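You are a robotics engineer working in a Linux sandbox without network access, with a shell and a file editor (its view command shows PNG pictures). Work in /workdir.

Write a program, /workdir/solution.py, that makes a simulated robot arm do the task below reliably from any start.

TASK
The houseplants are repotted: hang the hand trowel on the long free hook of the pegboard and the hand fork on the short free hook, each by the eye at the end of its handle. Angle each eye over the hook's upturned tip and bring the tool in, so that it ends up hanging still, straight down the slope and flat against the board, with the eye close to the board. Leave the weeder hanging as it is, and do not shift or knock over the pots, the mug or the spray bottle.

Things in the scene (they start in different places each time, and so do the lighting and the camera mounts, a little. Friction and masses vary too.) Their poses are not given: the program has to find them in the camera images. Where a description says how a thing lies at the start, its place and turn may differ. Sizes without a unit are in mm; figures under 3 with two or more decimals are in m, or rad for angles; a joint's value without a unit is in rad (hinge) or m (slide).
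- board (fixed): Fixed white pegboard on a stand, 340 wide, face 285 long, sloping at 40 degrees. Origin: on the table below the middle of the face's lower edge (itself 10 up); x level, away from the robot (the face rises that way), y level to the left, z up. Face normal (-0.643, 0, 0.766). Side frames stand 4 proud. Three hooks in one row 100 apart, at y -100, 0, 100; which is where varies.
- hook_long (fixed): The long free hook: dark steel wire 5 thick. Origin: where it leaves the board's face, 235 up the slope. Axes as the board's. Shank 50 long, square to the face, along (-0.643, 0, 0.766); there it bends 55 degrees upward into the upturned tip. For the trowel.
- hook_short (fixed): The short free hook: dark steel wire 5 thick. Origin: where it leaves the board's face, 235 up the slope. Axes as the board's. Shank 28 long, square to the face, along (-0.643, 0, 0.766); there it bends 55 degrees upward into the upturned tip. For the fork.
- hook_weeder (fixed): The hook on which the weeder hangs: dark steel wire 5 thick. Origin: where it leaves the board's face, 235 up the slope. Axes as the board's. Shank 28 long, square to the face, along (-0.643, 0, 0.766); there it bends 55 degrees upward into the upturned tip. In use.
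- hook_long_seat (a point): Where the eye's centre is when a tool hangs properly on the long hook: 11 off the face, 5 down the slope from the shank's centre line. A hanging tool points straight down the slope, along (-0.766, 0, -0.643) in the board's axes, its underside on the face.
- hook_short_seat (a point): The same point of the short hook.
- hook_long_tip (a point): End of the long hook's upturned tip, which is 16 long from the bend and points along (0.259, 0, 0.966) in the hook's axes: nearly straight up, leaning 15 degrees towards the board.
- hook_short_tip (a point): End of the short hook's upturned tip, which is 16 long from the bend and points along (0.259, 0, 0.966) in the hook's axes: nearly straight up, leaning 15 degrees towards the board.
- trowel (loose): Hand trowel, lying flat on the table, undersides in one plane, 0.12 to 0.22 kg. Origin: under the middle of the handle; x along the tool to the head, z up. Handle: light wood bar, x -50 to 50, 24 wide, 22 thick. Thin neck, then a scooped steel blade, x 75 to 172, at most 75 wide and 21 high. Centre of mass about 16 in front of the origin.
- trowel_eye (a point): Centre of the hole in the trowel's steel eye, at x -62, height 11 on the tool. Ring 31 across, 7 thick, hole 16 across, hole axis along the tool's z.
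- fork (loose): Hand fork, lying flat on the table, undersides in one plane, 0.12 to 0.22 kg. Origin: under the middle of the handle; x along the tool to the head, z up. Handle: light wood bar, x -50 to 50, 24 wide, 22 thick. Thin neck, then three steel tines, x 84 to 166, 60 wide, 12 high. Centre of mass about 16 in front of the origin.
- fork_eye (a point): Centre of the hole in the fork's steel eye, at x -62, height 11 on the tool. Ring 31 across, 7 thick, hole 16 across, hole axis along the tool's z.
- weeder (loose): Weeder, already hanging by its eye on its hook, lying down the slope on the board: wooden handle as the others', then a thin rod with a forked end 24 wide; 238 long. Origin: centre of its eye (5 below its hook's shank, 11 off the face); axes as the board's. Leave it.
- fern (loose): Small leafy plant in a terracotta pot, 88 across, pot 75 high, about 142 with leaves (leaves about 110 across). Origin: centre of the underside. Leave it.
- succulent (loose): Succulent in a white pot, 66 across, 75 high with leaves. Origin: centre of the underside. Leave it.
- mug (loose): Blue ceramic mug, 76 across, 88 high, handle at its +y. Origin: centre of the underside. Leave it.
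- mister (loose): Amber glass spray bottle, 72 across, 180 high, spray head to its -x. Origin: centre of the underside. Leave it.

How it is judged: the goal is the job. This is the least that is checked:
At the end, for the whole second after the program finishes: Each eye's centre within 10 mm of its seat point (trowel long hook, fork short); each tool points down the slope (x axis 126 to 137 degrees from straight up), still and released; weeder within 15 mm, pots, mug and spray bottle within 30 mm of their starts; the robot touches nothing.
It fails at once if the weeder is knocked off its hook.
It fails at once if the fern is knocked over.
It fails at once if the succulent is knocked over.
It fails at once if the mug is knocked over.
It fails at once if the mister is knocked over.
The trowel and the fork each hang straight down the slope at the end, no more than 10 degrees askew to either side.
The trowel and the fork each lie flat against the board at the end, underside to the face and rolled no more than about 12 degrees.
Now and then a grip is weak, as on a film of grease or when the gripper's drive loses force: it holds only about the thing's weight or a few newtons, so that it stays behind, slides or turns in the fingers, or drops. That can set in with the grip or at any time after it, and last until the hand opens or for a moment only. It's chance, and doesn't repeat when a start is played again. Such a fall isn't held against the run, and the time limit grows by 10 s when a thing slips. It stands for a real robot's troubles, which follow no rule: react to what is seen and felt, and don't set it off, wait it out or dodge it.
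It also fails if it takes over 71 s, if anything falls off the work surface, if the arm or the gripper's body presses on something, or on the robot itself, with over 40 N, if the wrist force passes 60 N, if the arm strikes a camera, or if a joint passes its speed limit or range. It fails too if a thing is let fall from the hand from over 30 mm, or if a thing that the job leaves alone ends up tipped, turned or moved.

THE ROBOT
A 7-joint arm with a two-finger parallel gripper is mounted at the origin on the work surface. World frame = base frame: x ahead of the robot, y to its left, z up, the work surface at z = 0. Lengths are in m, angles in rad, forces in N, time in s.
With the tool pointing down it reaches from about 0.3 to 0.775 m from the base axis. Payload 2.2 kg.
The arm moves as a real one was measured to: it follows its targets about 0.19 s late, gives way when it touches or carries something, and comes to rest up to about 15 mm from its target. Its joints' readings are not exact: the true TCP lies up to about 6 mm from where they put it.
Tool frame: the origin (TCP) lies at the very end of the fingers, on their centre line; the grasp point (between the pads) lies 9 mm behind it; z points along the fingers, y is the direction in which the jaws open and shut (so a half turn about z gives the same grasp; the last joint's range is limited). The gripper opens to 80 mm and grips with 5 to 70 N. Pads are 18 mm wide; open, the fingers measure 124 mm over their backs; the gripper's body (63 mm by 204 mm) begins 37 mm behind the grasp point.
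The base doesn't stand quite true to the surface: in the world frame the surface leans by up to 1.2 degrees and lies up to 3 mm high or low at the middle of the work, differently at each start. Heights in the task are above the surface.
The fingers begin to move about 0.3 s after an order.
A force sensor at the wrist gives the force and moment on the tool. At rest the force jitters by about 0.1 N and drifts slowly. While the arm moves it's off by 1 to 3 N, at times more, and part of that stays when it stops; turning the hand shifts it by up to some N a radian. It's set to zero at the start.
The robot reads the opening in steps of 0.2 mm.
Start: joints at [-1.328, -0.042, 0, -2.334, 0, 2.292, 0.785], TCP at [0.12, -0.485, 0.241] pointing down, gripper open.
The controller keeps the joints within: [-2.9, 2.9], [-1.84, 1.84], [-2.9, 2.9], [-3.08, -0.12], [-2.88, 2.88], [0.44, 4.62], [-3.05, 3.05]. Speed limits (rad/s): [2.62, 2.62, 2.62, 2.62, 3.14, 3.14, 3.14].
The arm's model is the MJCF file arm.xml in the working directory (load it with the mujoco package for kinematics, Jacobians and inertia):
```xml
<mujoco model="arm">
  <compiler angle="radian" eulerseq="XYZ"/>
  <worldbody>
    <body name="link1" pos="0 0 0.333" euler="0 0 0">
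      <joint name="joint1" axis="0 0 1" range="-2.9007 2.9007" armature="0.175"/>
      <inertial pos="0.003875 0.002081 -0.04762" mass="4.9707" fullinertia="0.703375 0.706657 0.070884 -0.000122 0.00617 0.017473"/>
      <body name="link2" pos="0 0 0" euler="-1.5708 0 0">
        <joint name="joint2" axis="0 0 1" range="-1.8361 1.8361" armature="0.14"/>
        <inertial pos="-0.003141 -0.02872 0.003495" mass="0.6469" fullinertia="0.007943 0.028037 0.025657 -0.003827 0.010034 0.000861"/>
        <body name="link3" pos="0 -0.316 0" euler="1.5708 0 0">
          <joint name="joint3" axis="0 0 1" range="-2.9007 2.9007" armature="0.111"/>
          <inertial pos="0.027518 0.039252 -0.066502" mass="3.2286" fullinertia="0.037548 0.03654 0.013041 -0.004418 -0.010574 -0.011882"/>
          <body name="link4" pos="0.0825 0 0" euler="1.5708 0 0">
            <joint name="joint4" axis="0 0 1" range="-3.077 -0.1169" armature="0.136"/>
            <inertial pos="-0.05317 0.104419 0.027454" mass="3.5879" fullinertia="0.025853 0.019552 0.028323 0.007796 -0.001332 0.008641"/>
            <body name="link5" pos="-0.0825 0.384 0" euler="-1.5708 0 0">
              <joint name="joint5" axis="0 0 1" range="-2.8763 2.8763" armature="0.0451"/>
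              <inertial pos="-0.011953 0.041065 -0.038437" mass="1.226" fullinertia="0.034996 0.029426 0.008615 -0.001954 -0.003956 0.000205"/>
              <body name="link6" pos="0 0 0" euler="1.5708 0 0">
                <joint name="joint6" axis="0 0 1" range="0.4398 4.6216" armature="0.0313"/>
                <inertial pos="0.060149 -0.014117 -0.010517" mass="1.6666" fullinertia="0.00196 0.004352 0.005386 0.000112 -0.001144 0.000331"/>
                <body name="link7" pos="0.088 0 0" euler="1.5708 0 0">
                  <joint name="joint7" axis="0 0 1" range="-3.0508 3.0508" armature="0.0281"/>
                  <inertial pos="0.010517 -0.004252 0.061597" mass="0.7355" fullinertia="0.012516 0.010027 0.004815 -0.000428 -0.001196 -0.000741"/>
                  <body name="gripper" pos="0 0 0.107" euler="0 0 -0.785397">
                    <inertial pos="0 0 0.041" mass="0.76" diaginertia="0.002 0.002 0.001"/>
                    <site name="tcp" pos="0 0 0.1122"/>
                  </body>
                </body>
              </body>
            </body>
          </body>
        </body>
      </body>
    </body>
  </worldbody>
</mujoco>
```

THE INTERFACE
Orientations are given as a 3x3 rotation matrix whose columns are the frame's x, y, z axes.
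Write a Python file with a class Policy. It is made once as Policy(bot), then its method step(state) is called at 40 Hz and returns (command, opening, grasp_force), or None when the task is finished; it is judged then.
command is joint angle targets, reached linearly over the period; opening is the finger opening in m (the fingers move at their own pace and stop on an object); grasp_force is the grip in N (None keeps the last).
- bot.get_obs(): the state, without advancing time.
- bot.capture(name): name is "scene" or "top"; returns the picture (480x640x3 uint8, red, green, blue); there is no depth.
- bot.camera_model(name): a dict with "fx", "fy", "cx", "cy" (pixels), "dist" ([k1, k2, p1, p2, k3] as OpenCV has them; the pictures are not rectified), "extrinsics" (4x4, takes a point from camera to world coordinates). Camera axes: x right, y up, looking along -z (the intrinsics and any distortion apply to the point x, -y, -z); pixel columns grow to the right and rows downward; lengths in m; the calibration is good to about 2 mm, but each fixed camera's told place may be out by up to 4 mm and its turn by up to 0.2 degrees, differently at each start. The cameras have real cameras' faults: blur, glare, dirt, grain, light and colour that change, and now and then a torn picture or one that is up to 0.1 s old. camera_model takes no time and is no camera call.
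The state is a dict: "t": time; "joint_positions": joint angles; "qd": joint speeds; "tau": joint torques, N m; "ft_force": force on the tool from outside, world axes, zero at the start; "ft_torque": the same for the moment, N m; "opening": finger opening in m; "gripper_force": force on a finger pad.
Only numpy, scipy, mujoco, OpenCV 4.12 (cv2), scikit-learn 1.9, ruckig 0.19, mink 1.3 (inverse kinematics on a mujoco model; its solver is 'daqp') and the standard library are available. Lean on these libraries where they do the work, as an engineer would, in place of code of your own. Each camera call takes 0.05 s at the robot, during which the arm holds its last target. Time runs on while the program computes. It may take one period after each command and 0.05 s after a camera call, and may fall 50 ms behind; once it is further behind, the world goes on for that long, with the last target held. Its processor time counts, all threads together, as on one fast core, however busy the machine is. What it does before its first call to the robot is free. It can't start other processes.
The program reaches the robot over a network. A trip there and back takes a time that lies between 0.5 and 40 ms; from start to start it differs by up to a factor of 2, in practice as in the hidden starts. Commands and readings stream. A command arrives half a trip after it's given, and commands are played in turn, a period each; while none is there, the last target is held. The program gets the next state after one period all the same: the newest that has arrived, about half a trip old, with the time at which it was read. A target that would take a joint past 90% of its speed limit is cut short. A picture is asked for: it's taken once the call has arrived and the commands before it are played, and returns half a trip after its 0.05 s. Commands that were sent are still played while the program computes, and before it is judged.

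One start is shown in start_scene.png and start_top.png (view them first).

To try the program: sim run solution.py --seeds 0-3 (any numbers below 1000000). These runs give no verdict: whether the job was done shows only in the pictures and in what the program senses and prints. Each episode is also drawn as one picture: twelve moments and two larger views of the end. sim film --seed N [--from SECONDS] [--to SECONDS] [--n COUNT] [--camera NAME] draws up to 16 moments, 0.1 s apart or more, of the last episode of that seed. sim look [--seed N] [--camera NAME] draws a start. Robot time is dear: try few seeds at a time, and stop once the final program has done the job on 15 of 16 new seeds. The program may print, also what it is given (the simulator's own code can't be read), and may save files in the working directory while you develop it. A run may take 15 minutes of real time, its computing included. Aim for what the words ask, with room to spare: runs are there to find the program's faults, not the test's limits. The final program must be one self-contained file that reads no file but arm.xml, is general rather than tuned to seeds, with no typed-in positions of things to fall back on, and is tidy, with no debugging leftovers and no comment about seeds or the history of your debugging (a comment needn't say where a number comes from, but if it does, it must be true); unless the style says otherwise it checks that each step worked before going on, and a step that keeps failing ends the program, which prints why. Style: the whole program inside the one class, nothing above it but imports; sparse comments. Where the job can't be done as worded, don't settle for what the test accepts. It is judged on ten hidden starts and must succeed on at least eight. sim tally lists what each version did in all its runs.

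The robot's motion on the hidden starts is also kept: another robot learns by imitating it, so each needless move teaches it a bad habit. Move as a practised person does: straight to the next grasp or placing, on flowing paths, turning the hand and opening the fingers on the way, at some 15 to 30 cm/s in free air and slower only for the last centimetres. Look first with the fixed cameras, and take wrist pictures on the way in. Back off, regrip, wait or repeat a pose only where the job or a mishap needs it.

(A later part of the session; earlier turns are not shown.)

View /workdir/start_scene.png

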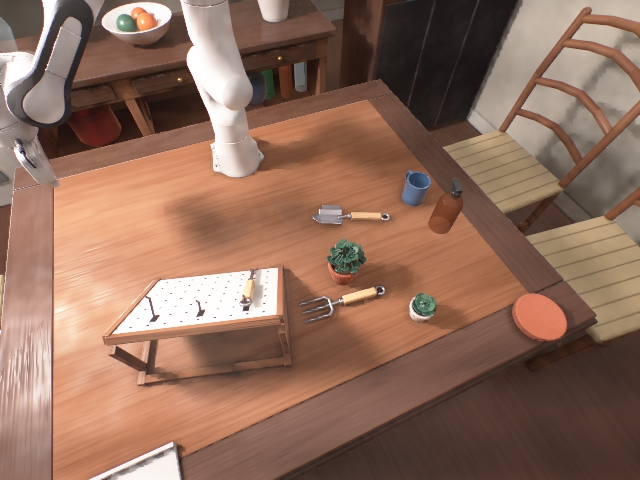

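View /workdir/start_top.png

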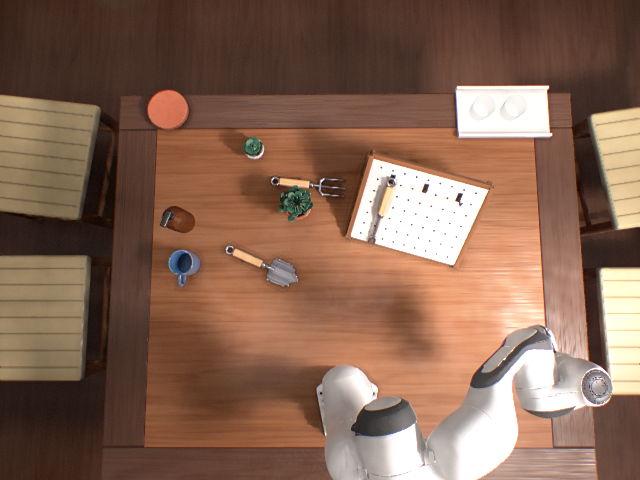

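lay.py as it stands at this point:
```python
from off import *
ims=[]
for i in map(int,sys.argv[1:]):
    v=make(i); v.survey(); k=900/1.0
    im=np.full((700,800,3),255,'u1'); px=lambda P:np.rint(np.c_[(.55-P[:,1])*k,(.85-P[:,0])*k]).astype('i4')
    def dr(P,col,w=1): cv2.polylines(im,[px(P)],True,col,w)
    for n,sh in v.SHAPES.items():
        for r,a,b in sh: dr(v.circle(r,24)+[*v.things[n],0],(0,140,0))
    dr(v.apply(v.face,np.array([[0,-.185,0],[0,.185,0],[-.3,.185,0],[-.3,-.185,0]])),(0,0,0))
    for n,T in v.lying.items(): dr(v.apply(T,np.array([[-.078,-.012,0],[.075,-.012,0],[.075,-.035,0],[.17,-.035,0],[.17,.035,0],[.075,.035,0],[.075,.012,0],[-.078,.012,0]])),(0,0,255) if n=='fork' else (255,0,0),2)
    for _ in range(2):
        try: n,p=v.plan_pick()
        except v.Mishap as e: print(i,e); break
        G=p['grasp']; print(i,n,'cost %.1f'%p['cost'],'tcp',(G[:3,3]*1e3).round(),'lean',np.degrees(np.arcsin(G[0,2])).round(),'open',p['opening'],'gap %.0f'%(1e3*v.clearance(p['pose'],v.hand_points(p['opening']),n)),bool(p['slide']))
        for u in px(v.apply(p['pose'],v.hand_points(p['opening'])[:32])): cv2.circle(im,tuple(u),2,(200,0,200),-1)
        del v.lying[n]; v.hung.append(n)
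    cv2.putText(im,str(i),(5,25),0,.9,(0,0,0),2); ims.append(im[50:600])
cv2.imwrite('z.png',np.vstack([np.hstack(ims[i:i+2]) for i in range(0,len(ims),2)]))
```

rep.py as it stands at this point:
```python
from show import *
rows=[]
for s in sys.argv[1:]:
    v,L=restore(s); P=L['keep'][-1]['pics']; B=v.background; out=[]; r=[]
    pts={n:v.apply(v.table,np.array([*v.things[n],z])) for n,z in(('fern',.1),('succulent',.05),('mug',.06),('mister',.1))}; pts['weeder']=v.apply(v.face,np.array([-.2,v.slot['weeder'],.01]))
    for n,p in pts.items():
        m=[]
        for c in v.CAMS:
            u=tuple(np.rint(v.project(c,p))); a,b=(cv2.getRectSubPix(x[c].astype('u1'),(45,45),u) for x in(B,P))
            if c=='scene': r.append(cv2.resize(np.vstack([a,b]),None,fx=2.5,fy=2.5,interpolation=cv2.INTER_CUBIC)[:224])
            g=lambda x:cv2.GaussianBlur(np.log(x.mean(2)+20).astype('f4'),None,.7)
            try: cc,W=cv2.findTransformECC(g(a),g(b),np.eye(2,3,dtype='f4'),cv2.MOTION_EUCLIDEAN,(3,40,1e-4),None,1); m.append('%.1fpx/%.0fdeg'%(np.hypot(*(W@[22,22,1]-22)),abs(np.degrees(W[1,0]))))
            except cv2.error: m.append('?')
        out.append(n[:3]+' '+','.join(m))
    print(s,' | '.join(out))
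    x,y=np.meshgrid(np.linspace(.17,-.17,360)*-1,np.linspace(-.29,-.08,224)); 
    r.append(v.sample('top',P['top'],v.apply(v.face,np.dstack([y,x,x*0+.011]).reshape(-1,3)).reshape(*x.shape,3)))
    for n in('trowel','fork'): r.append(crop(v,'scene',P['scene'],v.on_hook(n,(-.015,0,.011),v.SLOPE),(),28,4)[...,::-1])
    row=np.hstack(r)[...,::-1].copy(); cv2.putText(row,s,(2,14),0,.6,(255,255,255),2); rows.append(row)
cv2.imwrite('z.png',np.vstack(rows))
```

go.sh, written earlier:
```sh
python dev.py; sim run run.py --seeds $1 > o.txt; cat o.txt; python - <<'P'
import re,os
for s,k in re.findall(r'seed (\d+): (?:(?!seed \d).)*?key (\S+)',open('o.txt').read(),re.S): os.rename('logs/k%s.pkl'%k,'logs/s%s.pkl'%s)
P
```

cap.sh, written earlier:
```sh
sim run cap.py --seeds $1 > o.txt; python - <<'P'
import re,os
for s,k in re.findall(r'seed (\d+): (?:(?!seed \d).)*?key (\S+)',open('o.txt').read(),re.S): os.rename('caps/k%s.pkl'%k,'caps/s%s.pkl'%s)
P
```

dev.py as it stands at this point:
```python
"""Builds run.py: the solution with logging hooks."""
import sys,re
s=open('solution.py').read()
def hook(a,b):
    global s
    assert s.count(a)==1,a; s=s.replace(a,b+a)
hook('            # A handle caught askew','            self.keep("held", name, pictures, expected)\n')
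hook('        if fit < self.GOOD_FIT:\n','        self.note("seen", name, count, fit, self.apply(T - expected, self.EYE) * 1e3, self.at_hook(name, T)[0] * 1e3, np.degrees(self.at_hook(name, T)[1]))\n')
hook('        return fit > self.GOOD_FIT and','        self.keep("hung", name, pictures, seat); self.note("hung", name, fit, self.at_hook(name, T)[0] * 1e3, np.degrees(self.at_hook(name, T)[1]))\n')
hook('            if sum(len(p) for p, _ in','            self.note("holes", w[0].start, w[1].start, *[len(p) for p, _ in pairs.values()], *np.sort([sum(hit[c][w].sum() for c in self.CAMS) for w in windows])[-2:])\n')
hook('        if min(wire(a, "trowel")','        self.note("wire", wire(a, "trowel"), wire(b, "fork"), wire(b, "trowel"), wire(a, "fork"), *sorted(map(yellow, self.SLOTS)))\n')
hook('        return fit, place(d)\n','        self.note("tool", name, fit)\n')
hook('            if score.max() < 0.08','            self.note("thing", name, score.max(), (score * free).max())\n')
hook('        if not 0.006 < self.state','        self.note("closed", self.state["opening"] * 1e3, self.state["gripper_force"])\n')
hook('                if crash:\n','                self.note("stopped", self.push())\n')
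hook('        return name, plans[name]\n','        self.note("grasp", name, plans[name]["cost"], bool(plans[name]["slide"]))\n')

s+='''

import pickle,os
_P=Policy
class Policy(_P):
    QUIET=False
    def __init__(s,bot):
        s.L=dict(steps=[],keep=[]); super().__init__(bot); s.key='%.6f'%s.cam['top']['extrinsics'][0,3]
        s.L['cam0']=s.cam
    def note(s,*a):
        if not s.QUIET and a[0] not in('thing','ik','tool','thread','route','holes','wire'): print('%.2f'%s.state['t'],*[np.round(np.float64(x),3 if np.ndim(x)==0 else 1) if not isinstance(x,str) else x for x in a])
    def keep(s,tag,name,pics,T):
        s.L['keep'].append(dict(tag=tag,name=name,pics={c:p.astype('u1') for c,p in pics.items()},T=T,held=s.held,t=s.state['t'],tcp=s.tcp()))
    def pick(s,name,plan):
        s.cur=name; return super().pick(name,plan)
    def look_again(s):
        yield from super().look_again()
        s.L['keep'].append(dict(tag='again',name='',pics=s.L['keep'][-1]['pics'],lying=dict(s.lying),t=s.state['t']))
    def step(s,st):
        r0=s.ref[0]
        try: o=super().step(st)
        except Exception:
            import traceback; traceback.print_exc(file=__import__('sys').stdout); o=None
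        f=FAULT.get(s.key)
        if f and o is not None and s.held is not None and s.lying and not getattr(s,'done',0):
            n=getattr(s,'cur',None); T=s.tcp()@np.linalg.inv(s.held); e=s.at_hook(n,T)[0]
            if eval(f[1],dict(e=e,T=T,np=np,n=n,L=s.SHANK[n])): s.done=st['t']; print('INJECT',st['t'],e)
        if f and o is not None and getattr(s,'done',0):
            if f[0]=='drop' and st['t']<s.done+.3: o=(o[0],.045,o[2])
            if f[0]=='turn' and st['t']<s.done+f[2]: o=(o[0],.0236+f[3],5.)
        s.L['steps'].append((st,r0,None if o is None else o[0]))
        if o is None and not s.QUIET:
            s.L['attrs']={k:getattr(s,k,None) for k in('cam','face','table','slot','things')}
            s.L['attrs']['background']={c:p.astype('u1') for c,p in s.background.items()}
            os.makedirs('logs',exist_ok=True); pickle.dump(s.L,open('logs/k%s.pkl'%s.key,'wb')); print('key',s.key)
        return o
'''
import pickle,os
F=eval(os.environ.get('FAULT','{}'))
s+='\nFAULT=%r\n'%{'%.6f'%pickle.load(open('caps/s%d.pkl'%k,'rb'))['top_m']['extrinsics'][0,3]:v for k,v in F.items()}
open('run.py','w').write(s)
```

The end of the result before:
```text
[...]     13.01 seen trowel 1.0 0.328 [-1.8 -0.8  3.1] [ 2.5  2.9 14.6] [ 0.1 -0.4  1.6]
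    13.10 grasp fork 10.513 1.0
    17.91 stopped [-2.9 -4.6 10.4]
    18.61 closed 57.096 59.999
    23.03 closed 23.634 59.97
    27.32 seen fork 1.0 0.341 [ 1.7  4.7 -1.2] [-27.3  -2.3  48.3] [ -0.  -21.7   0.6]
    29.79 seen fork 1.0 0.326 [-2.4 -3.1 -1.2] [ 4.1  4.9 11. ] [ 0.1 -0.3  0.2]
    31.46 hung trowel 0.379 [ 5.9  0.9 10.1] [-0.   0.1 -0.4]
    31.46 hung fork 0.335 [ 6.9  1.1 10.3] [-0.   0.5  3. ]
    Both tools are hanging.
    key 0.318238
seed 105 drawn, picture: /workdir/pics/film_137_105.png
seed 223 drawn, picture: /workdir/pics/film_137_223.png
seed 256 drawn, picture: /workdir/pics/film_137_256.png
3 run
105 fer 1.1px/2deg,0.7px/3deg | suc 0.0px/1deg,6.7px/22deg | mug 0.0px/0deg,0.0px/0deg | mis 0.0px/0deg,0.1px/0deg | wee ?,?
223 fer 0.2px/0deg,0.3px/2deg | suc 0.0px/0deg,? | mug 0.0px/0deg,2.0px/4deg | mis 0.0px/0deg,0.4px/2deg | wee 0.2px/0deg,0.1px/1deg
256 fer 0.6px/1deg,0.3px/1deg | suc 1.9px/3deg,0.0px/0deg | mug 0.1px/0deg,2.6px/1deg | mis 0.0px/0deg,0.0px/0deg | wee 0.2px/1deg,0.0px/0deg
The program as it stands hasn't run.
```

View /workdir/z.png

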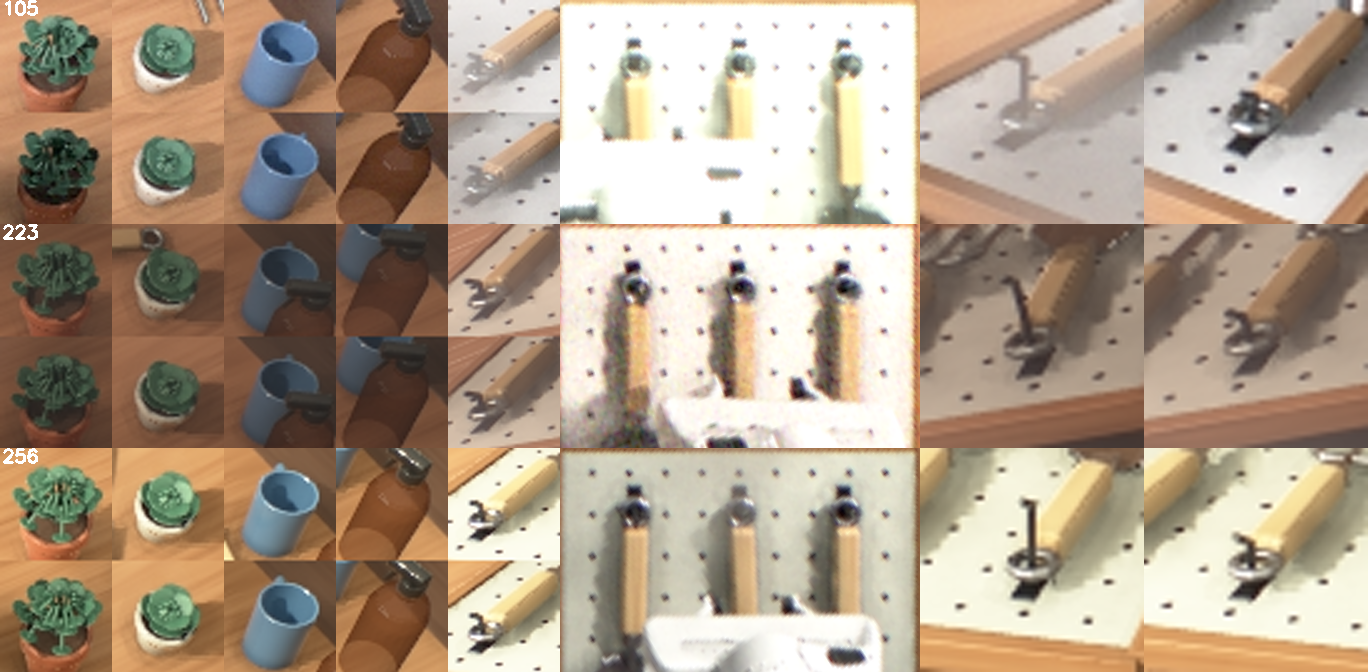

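```bash
cd /workdir && python -m pyflakes solution.py; awk 'length>125{print NR}' solution.py; sed -n '/def plan_grasp/,/def open_spots/p' solution.py; md5sum solution.py; sim run solution.py --seeds 110-113; sim run solution.py --seeds 114-117
```

```text
    def plan_grasp(self, name):
        """The handiest grasp that clears the neighbours. One unfit for hanging comes with a slide into the open."""
        tool, rad = self.lying[name], np.radians
        along = [-0.04, -0.028, -0.012, -0.004, 0.006, 0.016, 0.026, 0.036, 0.044, 0.056]
        leans = rad([-45, -30, -15, 0, 12, 24, 36])
        on_handle = self.lattice(along, leans, [0, -0.008, 0.008, -0.016, 0.016], rad([0, -10, 10, -20, 20]))
        on_eye = self.lattice(self.EYE[:1], leans[:4], [0, -0.012, 0.012], rad([-30, -15, 0, 15, 30]))
        on_tines = self.lattice([0.11, 0.13, 0.15], leans[2:], [0], [0])
        x, lean, side, twist = np.concatenate([on_handle, on_eye] + [on_tines] * (name == "fork")).T
        by_eye, by_tines = x < -0.05, x > self.TINES
        direct = (x > -0.013) & (x < 0.05) & (lean > -0.01) & (lean < 0.45)
        awkward = np.abs(x - self.BALANCE) / 0.03 + (np.abs(lean) + np.abs(twist)) / 0.3
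        cost = np.where(direct, awkward, 4 + 0.3 * awkward + by_eye + 4 * by_tines) + np.abs(side) / 0.012
        cost += ~by_eye * np.abs(twist) / (0.15 + 0.15 * ~direct)
        opening = np.where((side == 0) & (by_eye | (twist == 0)) & ~by_tines, 0.056, 0.08)
        # Closing on the handle centres and aligns it; the round eye stays as it lies.
        poses, grasps = tool @ self.grasp(x, lean, side, twist), self.grasp(x, lean, 0, twist * by_eye)
        body = self.tool_points(name)
        crowded = self.shortfall(self.clearance(tool, body, name))
        judged = np.zeros(len(cost), bool)
        for limit in (2, 5, np.inf):
            for width in (0.056, 0.08):
                if (k := ~judged & (opening == width) & (cost < limit)).any():
                    pushed = self.shortfall(self.clearance(poses[k] @ np.linalg.inv(grasps[k]), body, name))
                    cost[k] += self.shortfall(self.clearance(poses[k], self.hand_points(width), name))
                    cost[k] += np.maximum(pushed - crowded, 0)
                    judged |= k
            if np.sum(cost < limit) >= 5:
                break
        cost[~judged] = np.inf

        best, spots, slides = dict(cost=22), None, 0
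        for k in np.argsort(cost)[:60]:
            if cost[k] >= best["cost"]:
                break
            if not direct[k] and (slides >= 8 or self.on_board(name)):
                continue
            final = (x[k], lean[k]) if direct[k] else (self.BALANCE, 0)
            for flip, effort, q, hover in self.wrist_options(name, poses[k], final):
                plan = dict(cost=cost[k] + max(effort - 3.5, 0), pose=poses[k] @ flip, grasp=grasps[k] @ flip,
                            q=q, hover=hover, opening=opening[k], slide=None)
                if not direct[k]:
                    spots, slides = spots or self.open_spots(name), slides + 1
                    extra, plan["slide"] = self.plan_slide(name, spots, plan, flip)
                    plan["cost"] += extra
                if plan["cost"] < best["cost"]:
                    best = plan
                if plan["cost"] < np.inf:
                    break
        return best

    def open_spots(self, name):
1638acf44b2b9fdec157e5c51d79fbe0  solution.py
seed 110: ran (31.24 s, 1.09 s of it while the program computed)
  peaks (forces smoothed over 0.04 s; joint_speed as a share of its limit): {'wrist_N': 8.34, 'joint_speed': 0.57}
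  printed:
    Both tools are hanging.
seed 111: ran (28.84 s, 0.97 s of it while the program computed)
  peaks (forces smoothed over 0.04 s; joint_speed as a share of its limit): {'wrist_N': 8.14, 'joint_speed': 0.44}
  printed:
    Both tools are hanging.
seed 112: ran (25.99 s, 0.5 s of it while the program computed)
  peaks (forces smoothed over 0.04 s; joint_speed as a share of its limit): {'wrist_N': 11.1, 'joint_speed': 0.31}
  printed:
    Both tools are hanging.
seed 113: ran (22.21 s, 1.18 s of it while the program computed)
  peaks (forces smoothed over 0.04 s; joint_speed as a share of its limit): {'wrist_N': 7.88, 'joint_speed': 0.45}
  printed:
    13.6 s: no grasp on the fork is clear and within reach
    17.0 s: no grasp on the fork is clear and within reach
    18.2 s: no grasp on the fork is clear and within reach
    19.5 s: no grasp on the fork is clear and within reach
    20.7 s: no grasp on the fork is clear and within reach
    Giving up after 5 tries.
seed 110 drawn, picture: /workdir/pics/film_141_110.png
seed 111 drawn, picture: /workdir/pics/film_141_111.png
seed 112 drawn, picture: /workdir/pics/film_141_112.png
seed 113 drawn, picture: /workdir/pics/film_141_113.png
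4 run
seed 114: ran (30.34 s, 0.88 s of it while the program computed)
  peaks (forces smoothed over 0.04 s; joint_speed as a share of its limit): {'wrist_N': 9.62, 'joint_speed': 0.46}
  printed:
    Both tools are hanging.
seed 115: ran (29.42 s, 0.68 s of it while the program computed)
  peaks (forces smoothed over 0.04 s; joint_speed as a share of its limit): {'wrist_N': 8.56, 'joint_speed': 0.55}
  printed:
    Both tools are hanging.
seed 116: ran (33.04 s, 0.86 s of it while the program computed)
  peaks (forces smoothed over 0.04 s; joint_speed as a share of its limit): {'wrist_N': 9.0, 'joint_speed': 0.46}
  printed:
    Both tools are hanging.
seed 117: ran (35.8 s, 0.74 s of it while the program computed)
  peaks (forces smoothed over 0.04 s; joint_speed as a share of its limit): {'wrist_N': 41.26, 'joint_speed': 0.46}
  printed:
    15.6 s: the hand ran into something
    Both tools are hanging.
seed 114 drawn, picture: /workdir/pics/film_145_114.png
seed 115 drawn, picture: /workdir/pics/film_145_115.png
seed 116 drawn, picture: /workdir/pics/film_145_116.png
seed 117 drawn, picture: /workdir/pics/film_145_117.png
4 run
```

View /workdir/pics/film_141_113.png

```bash
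cd /workdir && sim film --seed 117 --from 13.5 --to 16.5 --n 16 --camera scene; sim film --seed 117 --from 14.4 --to 16 --n 9 --camera top; sim tally | tail -1
```

View /workdir/pics/film_145_117.png

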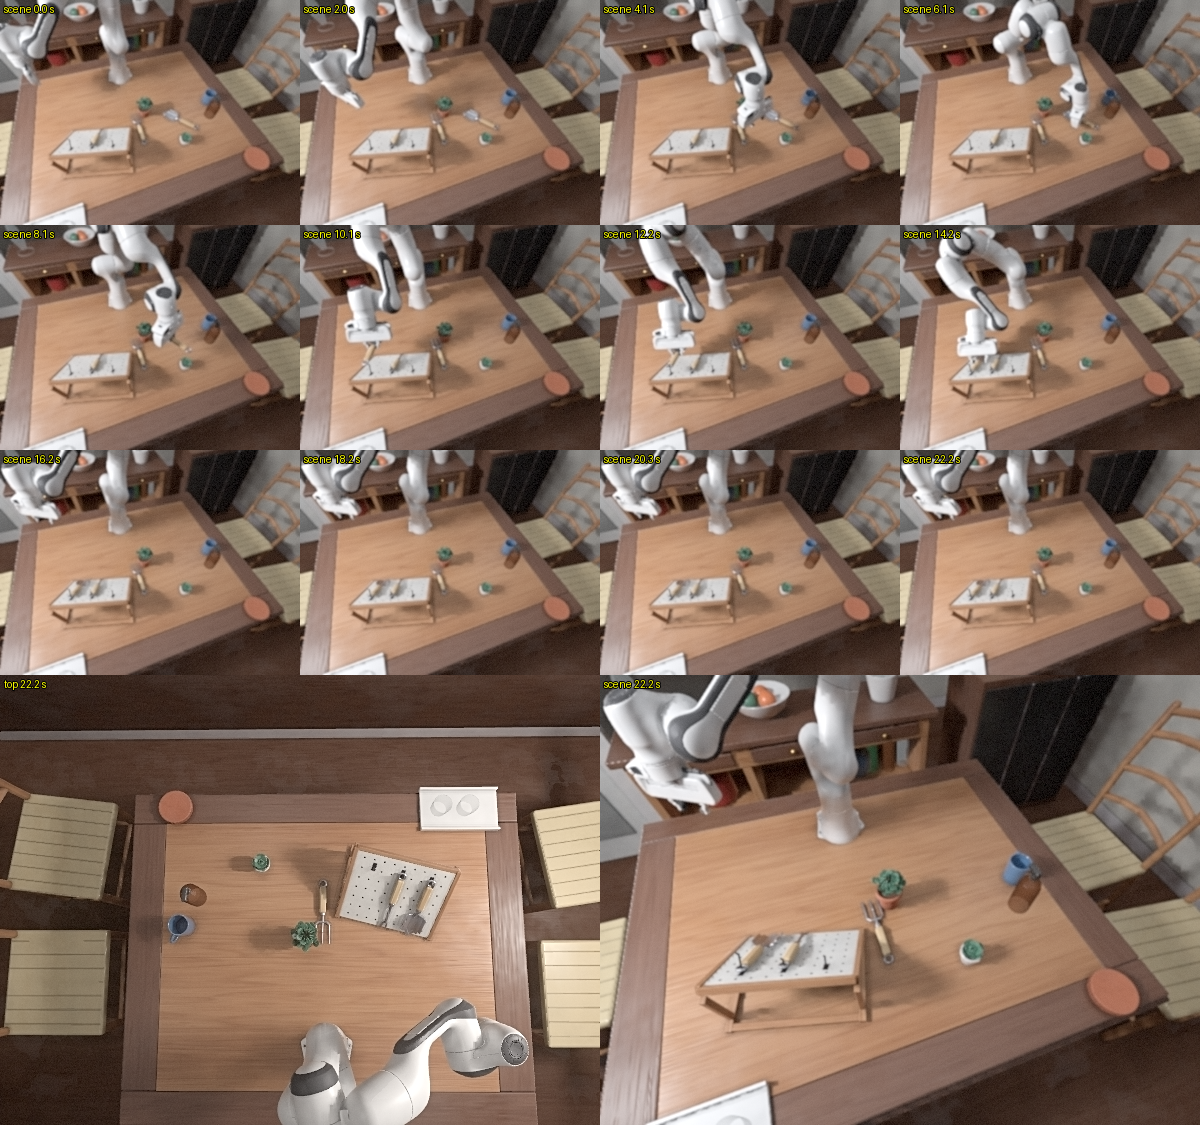

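```text
picture: /workdir/pics/part_2_117.png
picture: /workdir/pics/part_3_117.png
version 15, solution.py as it stands: 8 runs, on seeds 110-117; peak wrist force 41 N, highest fall 1 mm, largest shift of a thing to be left alone 5 mm
```

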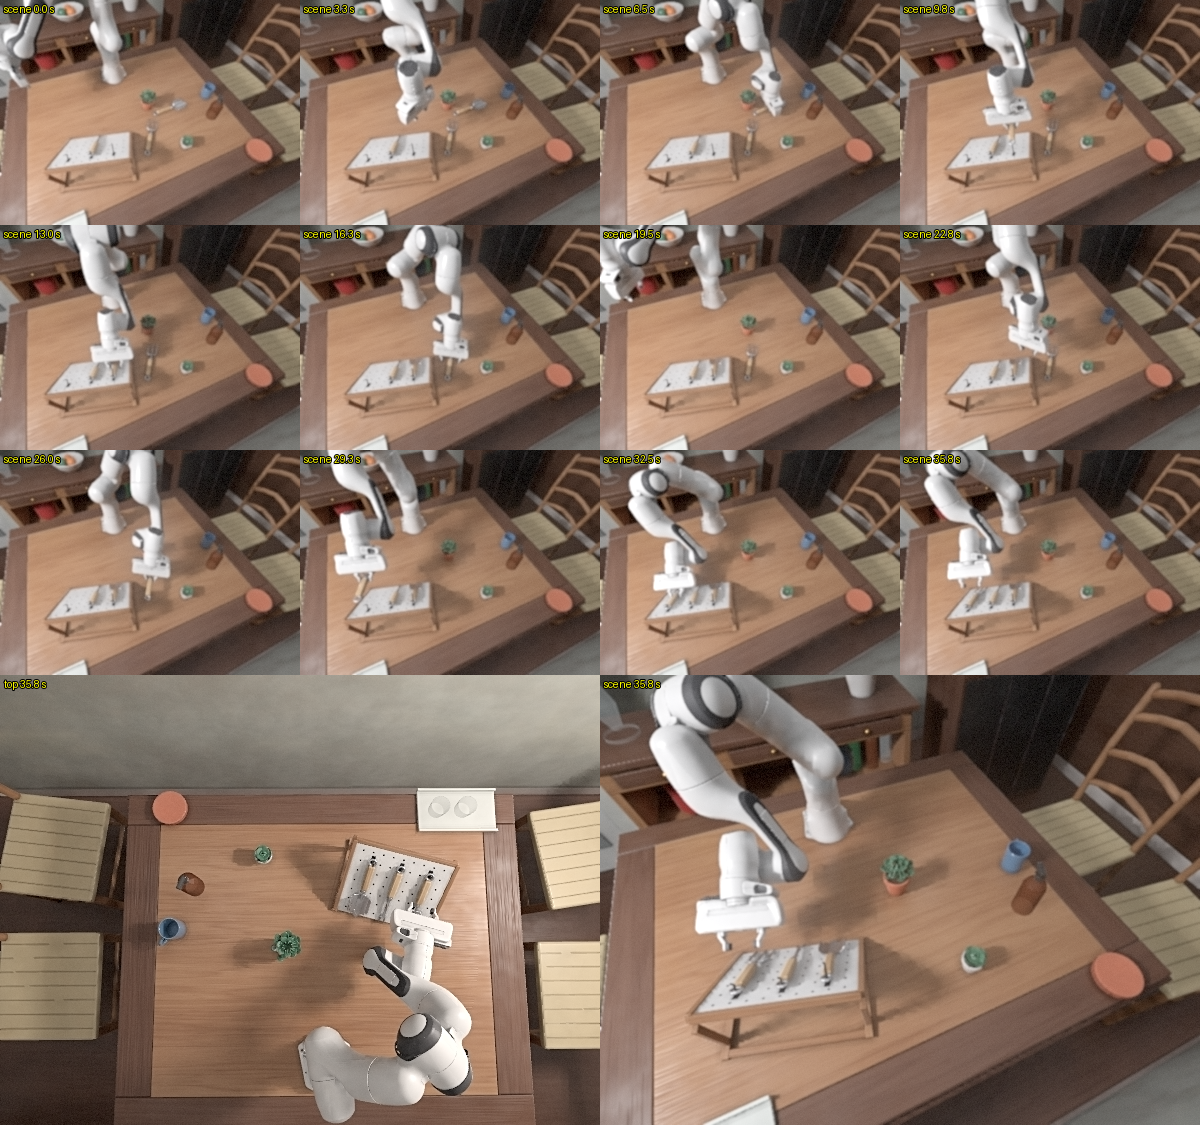

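View /workdir/pics/part_2_117.png

```bash
cd /workdir && export OMP_NUM_THREADS=1 && bash cap.sh 110-117; python dry.py 110 111 112 114 115 116 117 | cut -c1-250; python lay.py 113 117 110 116
```

View /workdir/z.png

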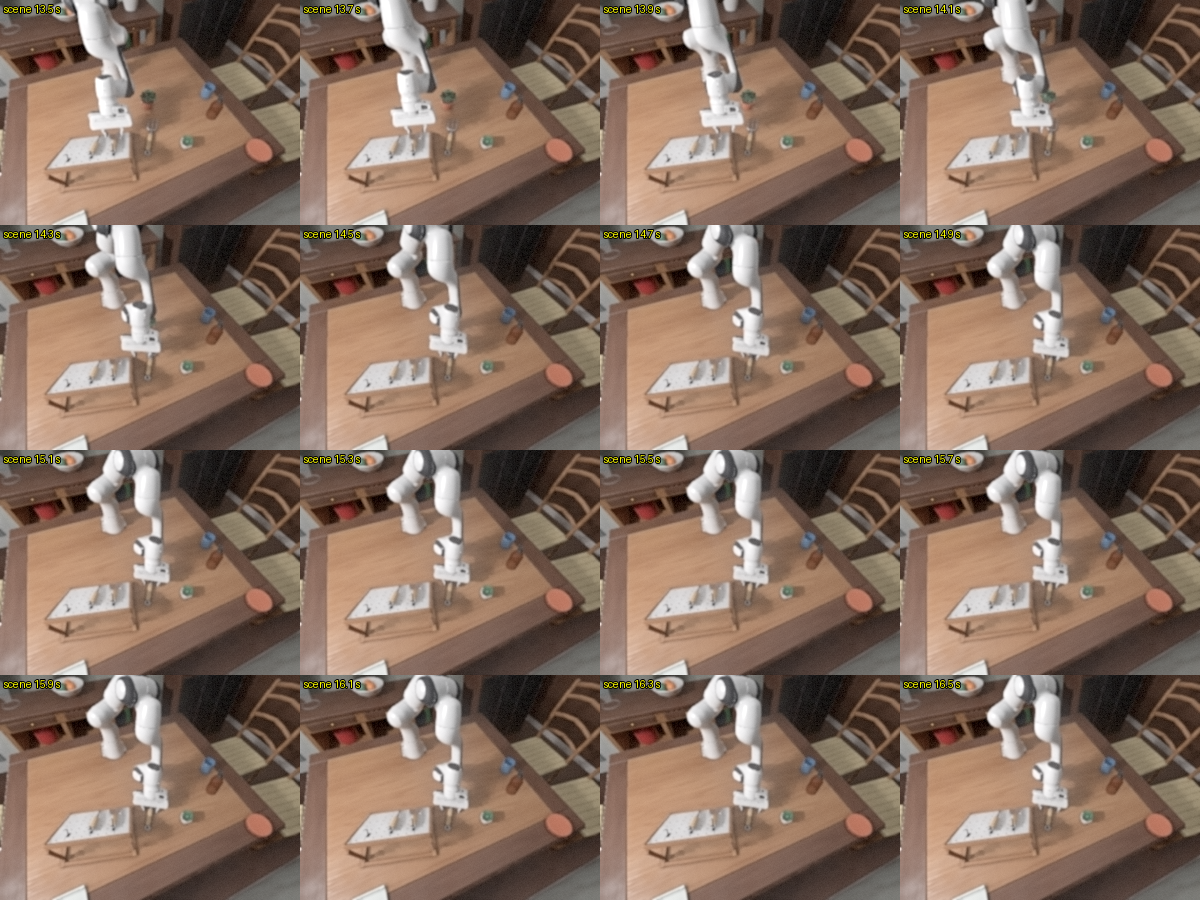

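```text
110 t=27.5 v=0.63 {'hand': 13, 't': 20, 'z': 38, 'held': 1, 'pt': 23, 'tool': 0} cpu[1.23, 0.32, 0.03] trowel 7.5 1.0 | fork 15.5 0.0[] Both tools are hanging.

111 t=25.7 v=0.58 {'hand': 25, 't': 18, 'z': 39, 'held': 1, 'pt': 12, 'tool': 23} cpu[0.96, 0.04, 0.11, 0.03] fork 0.0 0.0 | trowel 0.9 0.0[] Both tools are hanging.

112 t=22.8 v=0.71 {'hand': 22, 't': 16, 'z': 95, 'held': 1, 'pt': 13, 'tool': 15} cpu[0.85, 0.07] trowel 0.0 0.0 | fork 0.7 0.0[] Both tools are hanging.

114 t=26.6 v=0.72 {'hand': 28, 't': 20, 'z': 91, 'held': 1, 'pt': 29, 'tool': 14} cpu[0.85, 0.03, 0.12] trowel 0.0 0.0 | fork 0.0 0.0[] Both tools are hanging.

115 t=26.2 v=0.59 {'hand': 23, 't': 4, 'z': -2, 'held': 0, 'pt': 46, 'tool': 4} cpu[0.77, 0.13, 0.04] trowel 0.3 0.0 | fork 0.7 0.0[] Both tools are hanging.

116 t=28.9 v=0.71 {'hand': 24, 't': 15, 'z': 89, 'held': 0, 'pt': 0, 'tool': 20} cpu[1.06, 0.31] fork 0.0 0.0 | trowel 6.2 1.0[] Both tools are hanging.

117 t=23.4 v=0.67 {'hand': 17, 't': 14, 'z': 3, 'held': 0, 'pt': 0, 'tool': 28} cpu[0.86, 0.11, 0.05] trowel 0.7 0.0 | fork 2.8 0.0[] Both tools are hanging.

113 trowel cost 1.6 tcp [42.  0.  5.] lean -12.0 open 0.056 gap 25 False
113 no grasp on the fork is clear and within reach
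117 trowel cost 0.7 tcp [36.  0.  3.] lean 0.0 open 0.056 gap 27 False
117 fork cost 2.8 tcp [40.  0.  7.] lean -24.0 open 0.056 gap 21 False
110 trowel cost 7.5 tcp [-62.   0.   3.] lean 0.0 open 0.056 gap 31 True
110 fork cost 15.5 tcp [40.  0.  7.] lean -24.0 open 0.08 gap 16 False
116 fork cost 0.0 tcp [16.  0.  3.] lean 0.0 open 0.056 gap 29 False
116 trowel cost 6.2 tcp [-34.   0.   9.] lean 45.0 open 0.056 gap 27 True
```

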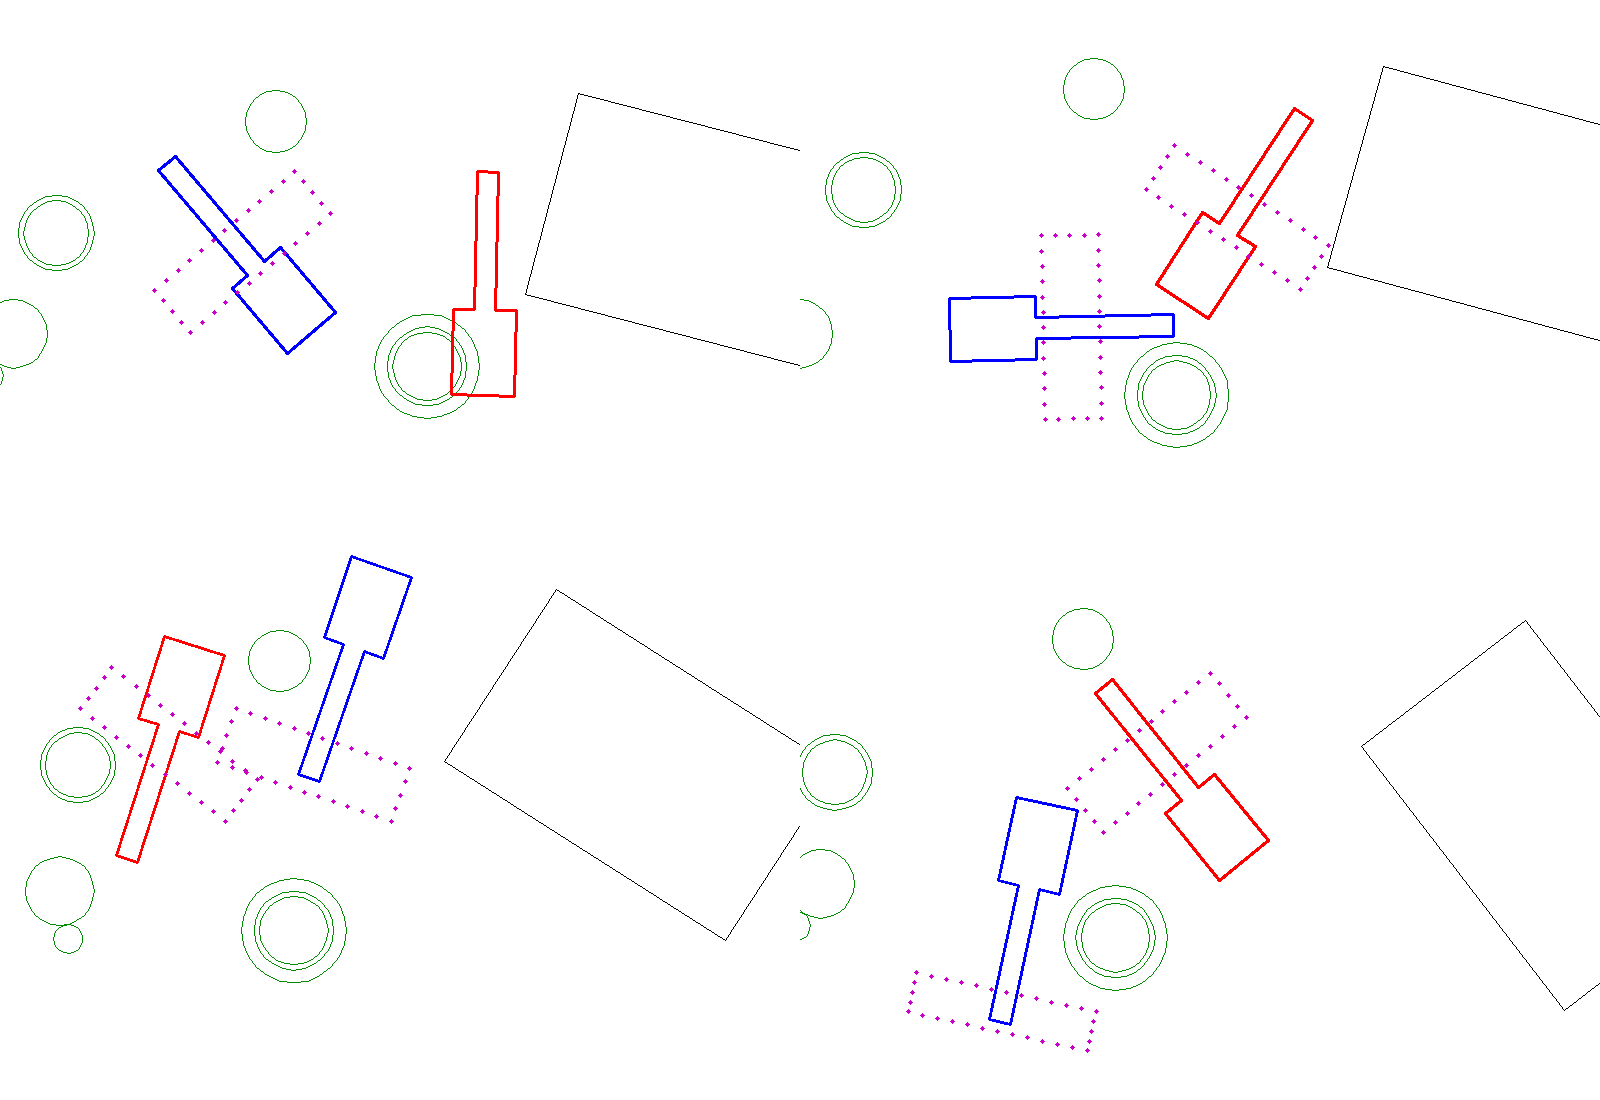

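```bash
cd /workdir && export OMP_NUM_THREADS=1 && bash go.sh 117 && sim tally | tail -2 && python show.py 117 && cp tr.png tr117.png; sed -i 's/^import pickle,os$/import pickle,os #a/' dev.py; bash go.sh 110; sim tally | tail -2;  python rep.py 110 117
```

View /workdir/tr117.png

```text
seed 117: ran (43.29 s, 1.04 s of it while the program computed)
  peaks (forces smoothed over 0.04 s; joint_speed as a share of its limit): {'wrist_N': 47.72, 'joint_speed': 0.46}
  printed:
    0.43 grasp trowel 0.667 0.0
    5.70 stopped [-5.2 -3.  11.5]
    6.47 closed 23.868 58.884
    9.60 seen trowel 1.0 0.388 [-1.9  8.4 -0.3] [-25.9  -7.9  73.2] [ -0.5 -20.9   2.9]
    12.51 seen trowel 1.0 0.336 [-2.9 -1.1  0. ] [ 4.5  1.5 13.7] [ 0.1 -0.2  1.1]
    12.53 grasp fork 2.751 0.0
    15.57 stopped [-1.1  1.8  5.3]
    15.59 stopped [-14.3  -0.5  22.5]
    15.6 s: the hand ran into something
    20.13 hung fork 0.062 [ 3.4 -1.7  9.8] [ 0.   0.1 -2.5]
    20.13 grasp fork 2.744 0.0
    24.60 stopped [-18.2   2.4  36.4]
    24.6 s: the hand ran into something
    28.57 hung fork 0.063 [ 3.8 -2.3  9.5] [ 0.  -0.1 -0.6]
    28.57 grasp fork 2.773 0.0
    33.06 stopped [-31.2   9.2  60. ]
    33.1 s: the hand ran into something
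    33.26 stopped [  5.9  -1.9 -26.9]
    33.3 s: the hand ran into something
    37.23 hung fork 0.065 [ 3.  -1.3  9.3] [0.  0.1 0.5]
    37.23 grasp fork 2.737 0.0
    41.89 stopped [2.1 2.1 4.3]
    41.97 stopped [-33.1   6.5  58.4]
    42.0 s: the hand ran into something
    Giving up after 5 tries.
    key 0.349854
seed 117 drawn, picture: /workdir/pics/film_154_117.png
1 run
version 14, run.py: 4 runs, on seeds 105,117,223,256; peak wrist force 48 N, highest fall 1 mm, largest shift of a thing to be left alone 21 mm
version 15, solution.py as it stands: 8 runs, on seeds 110-117; peak wrist force 41 N, highest fall 1 mm, largest shift of a thing to be left alone 5 mm
seed 110: ran (31.61 s, 1.43 s of it while the program computed)
  peaks (forces smoothed over 0.04 s; joint_speed as a share of its limit): {'wrist_N': 8.33, 'joint_speed': 0.57}
  printed:
    0.43 grasp trowel 7.508 1.0
    6.30 stopped [-1.4 -0.3  4.9]
    7.03 closed 28.548 60.0
    10.62 closed 23.634 59.856
    13.95 seen trowel 1.0 0.288 [-9.3  5.4 -5.3] [-17.8   0.4  73.5] [  0.1 -21.2  -0.2]
    16.90 seen trowel 1.0 0.326 [-3.7 -1.3 -1.4] [ 4.7  2.4 12.8] [-0.1 -0.3  0.3]
    16.93 grasp fork 15.497 0.0
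    20.66 stopped [-0.3 -0.9  3.7]
    21.66 closed 25.272 56.589
    25.61 seen fork 1.0 0.363 [-3.3 16.8 -4.6] [-15.3 -12.3  53. ] [ -1.6 -20.8   9. ]
    28.48 seen fork 1.0 0.32 [-1.3  0.6  3.3] [ 2.3 -0.  14.8] [ 0.2 -0.2  2.3]
    30.18 hung trowel 0.381 [ 5.   0.8 10.6] [-0.   0.5  1.3]
    30.18 hung fork 0.36 [ 4.6  0.4 10.9] [ 0.   0.9 -0.1]
    Both tools are hanging.
    key 0.310359
seed 110 drawn, picture: /workdir/pics/film_155_110.png
1 run
version 15, solution.py as it stands: 8 runs, on seeds 110-117; peak wrist force 41 N, highest fall 1 mm, largest shift of a thing to be left alone 5 mm
version 16, run.py: 1 runs, on seeds 110; peak wrist force 8 N, highest fall 1 mm, largest shift of a thing to be left alone 0 mm
110 fer 0.0px/0deg,2.8px/2deg | suc 0.1px/0deg,? | mug 0.0px/0deg,0.0px/0deg | mis 0.1px/0deg,0.0px/0deg | wee 0.2px/1deg,0.1px/0deg
117 fer 2.4px/1deg,2.3px/0deg | suc 0.9px/5deg,? | mug 0.0px/0deg,0.0px/0deg | mis 0.0px/0deg,0.0px/0deg | wee 0.1px/0deg,0.0px/0deg
```

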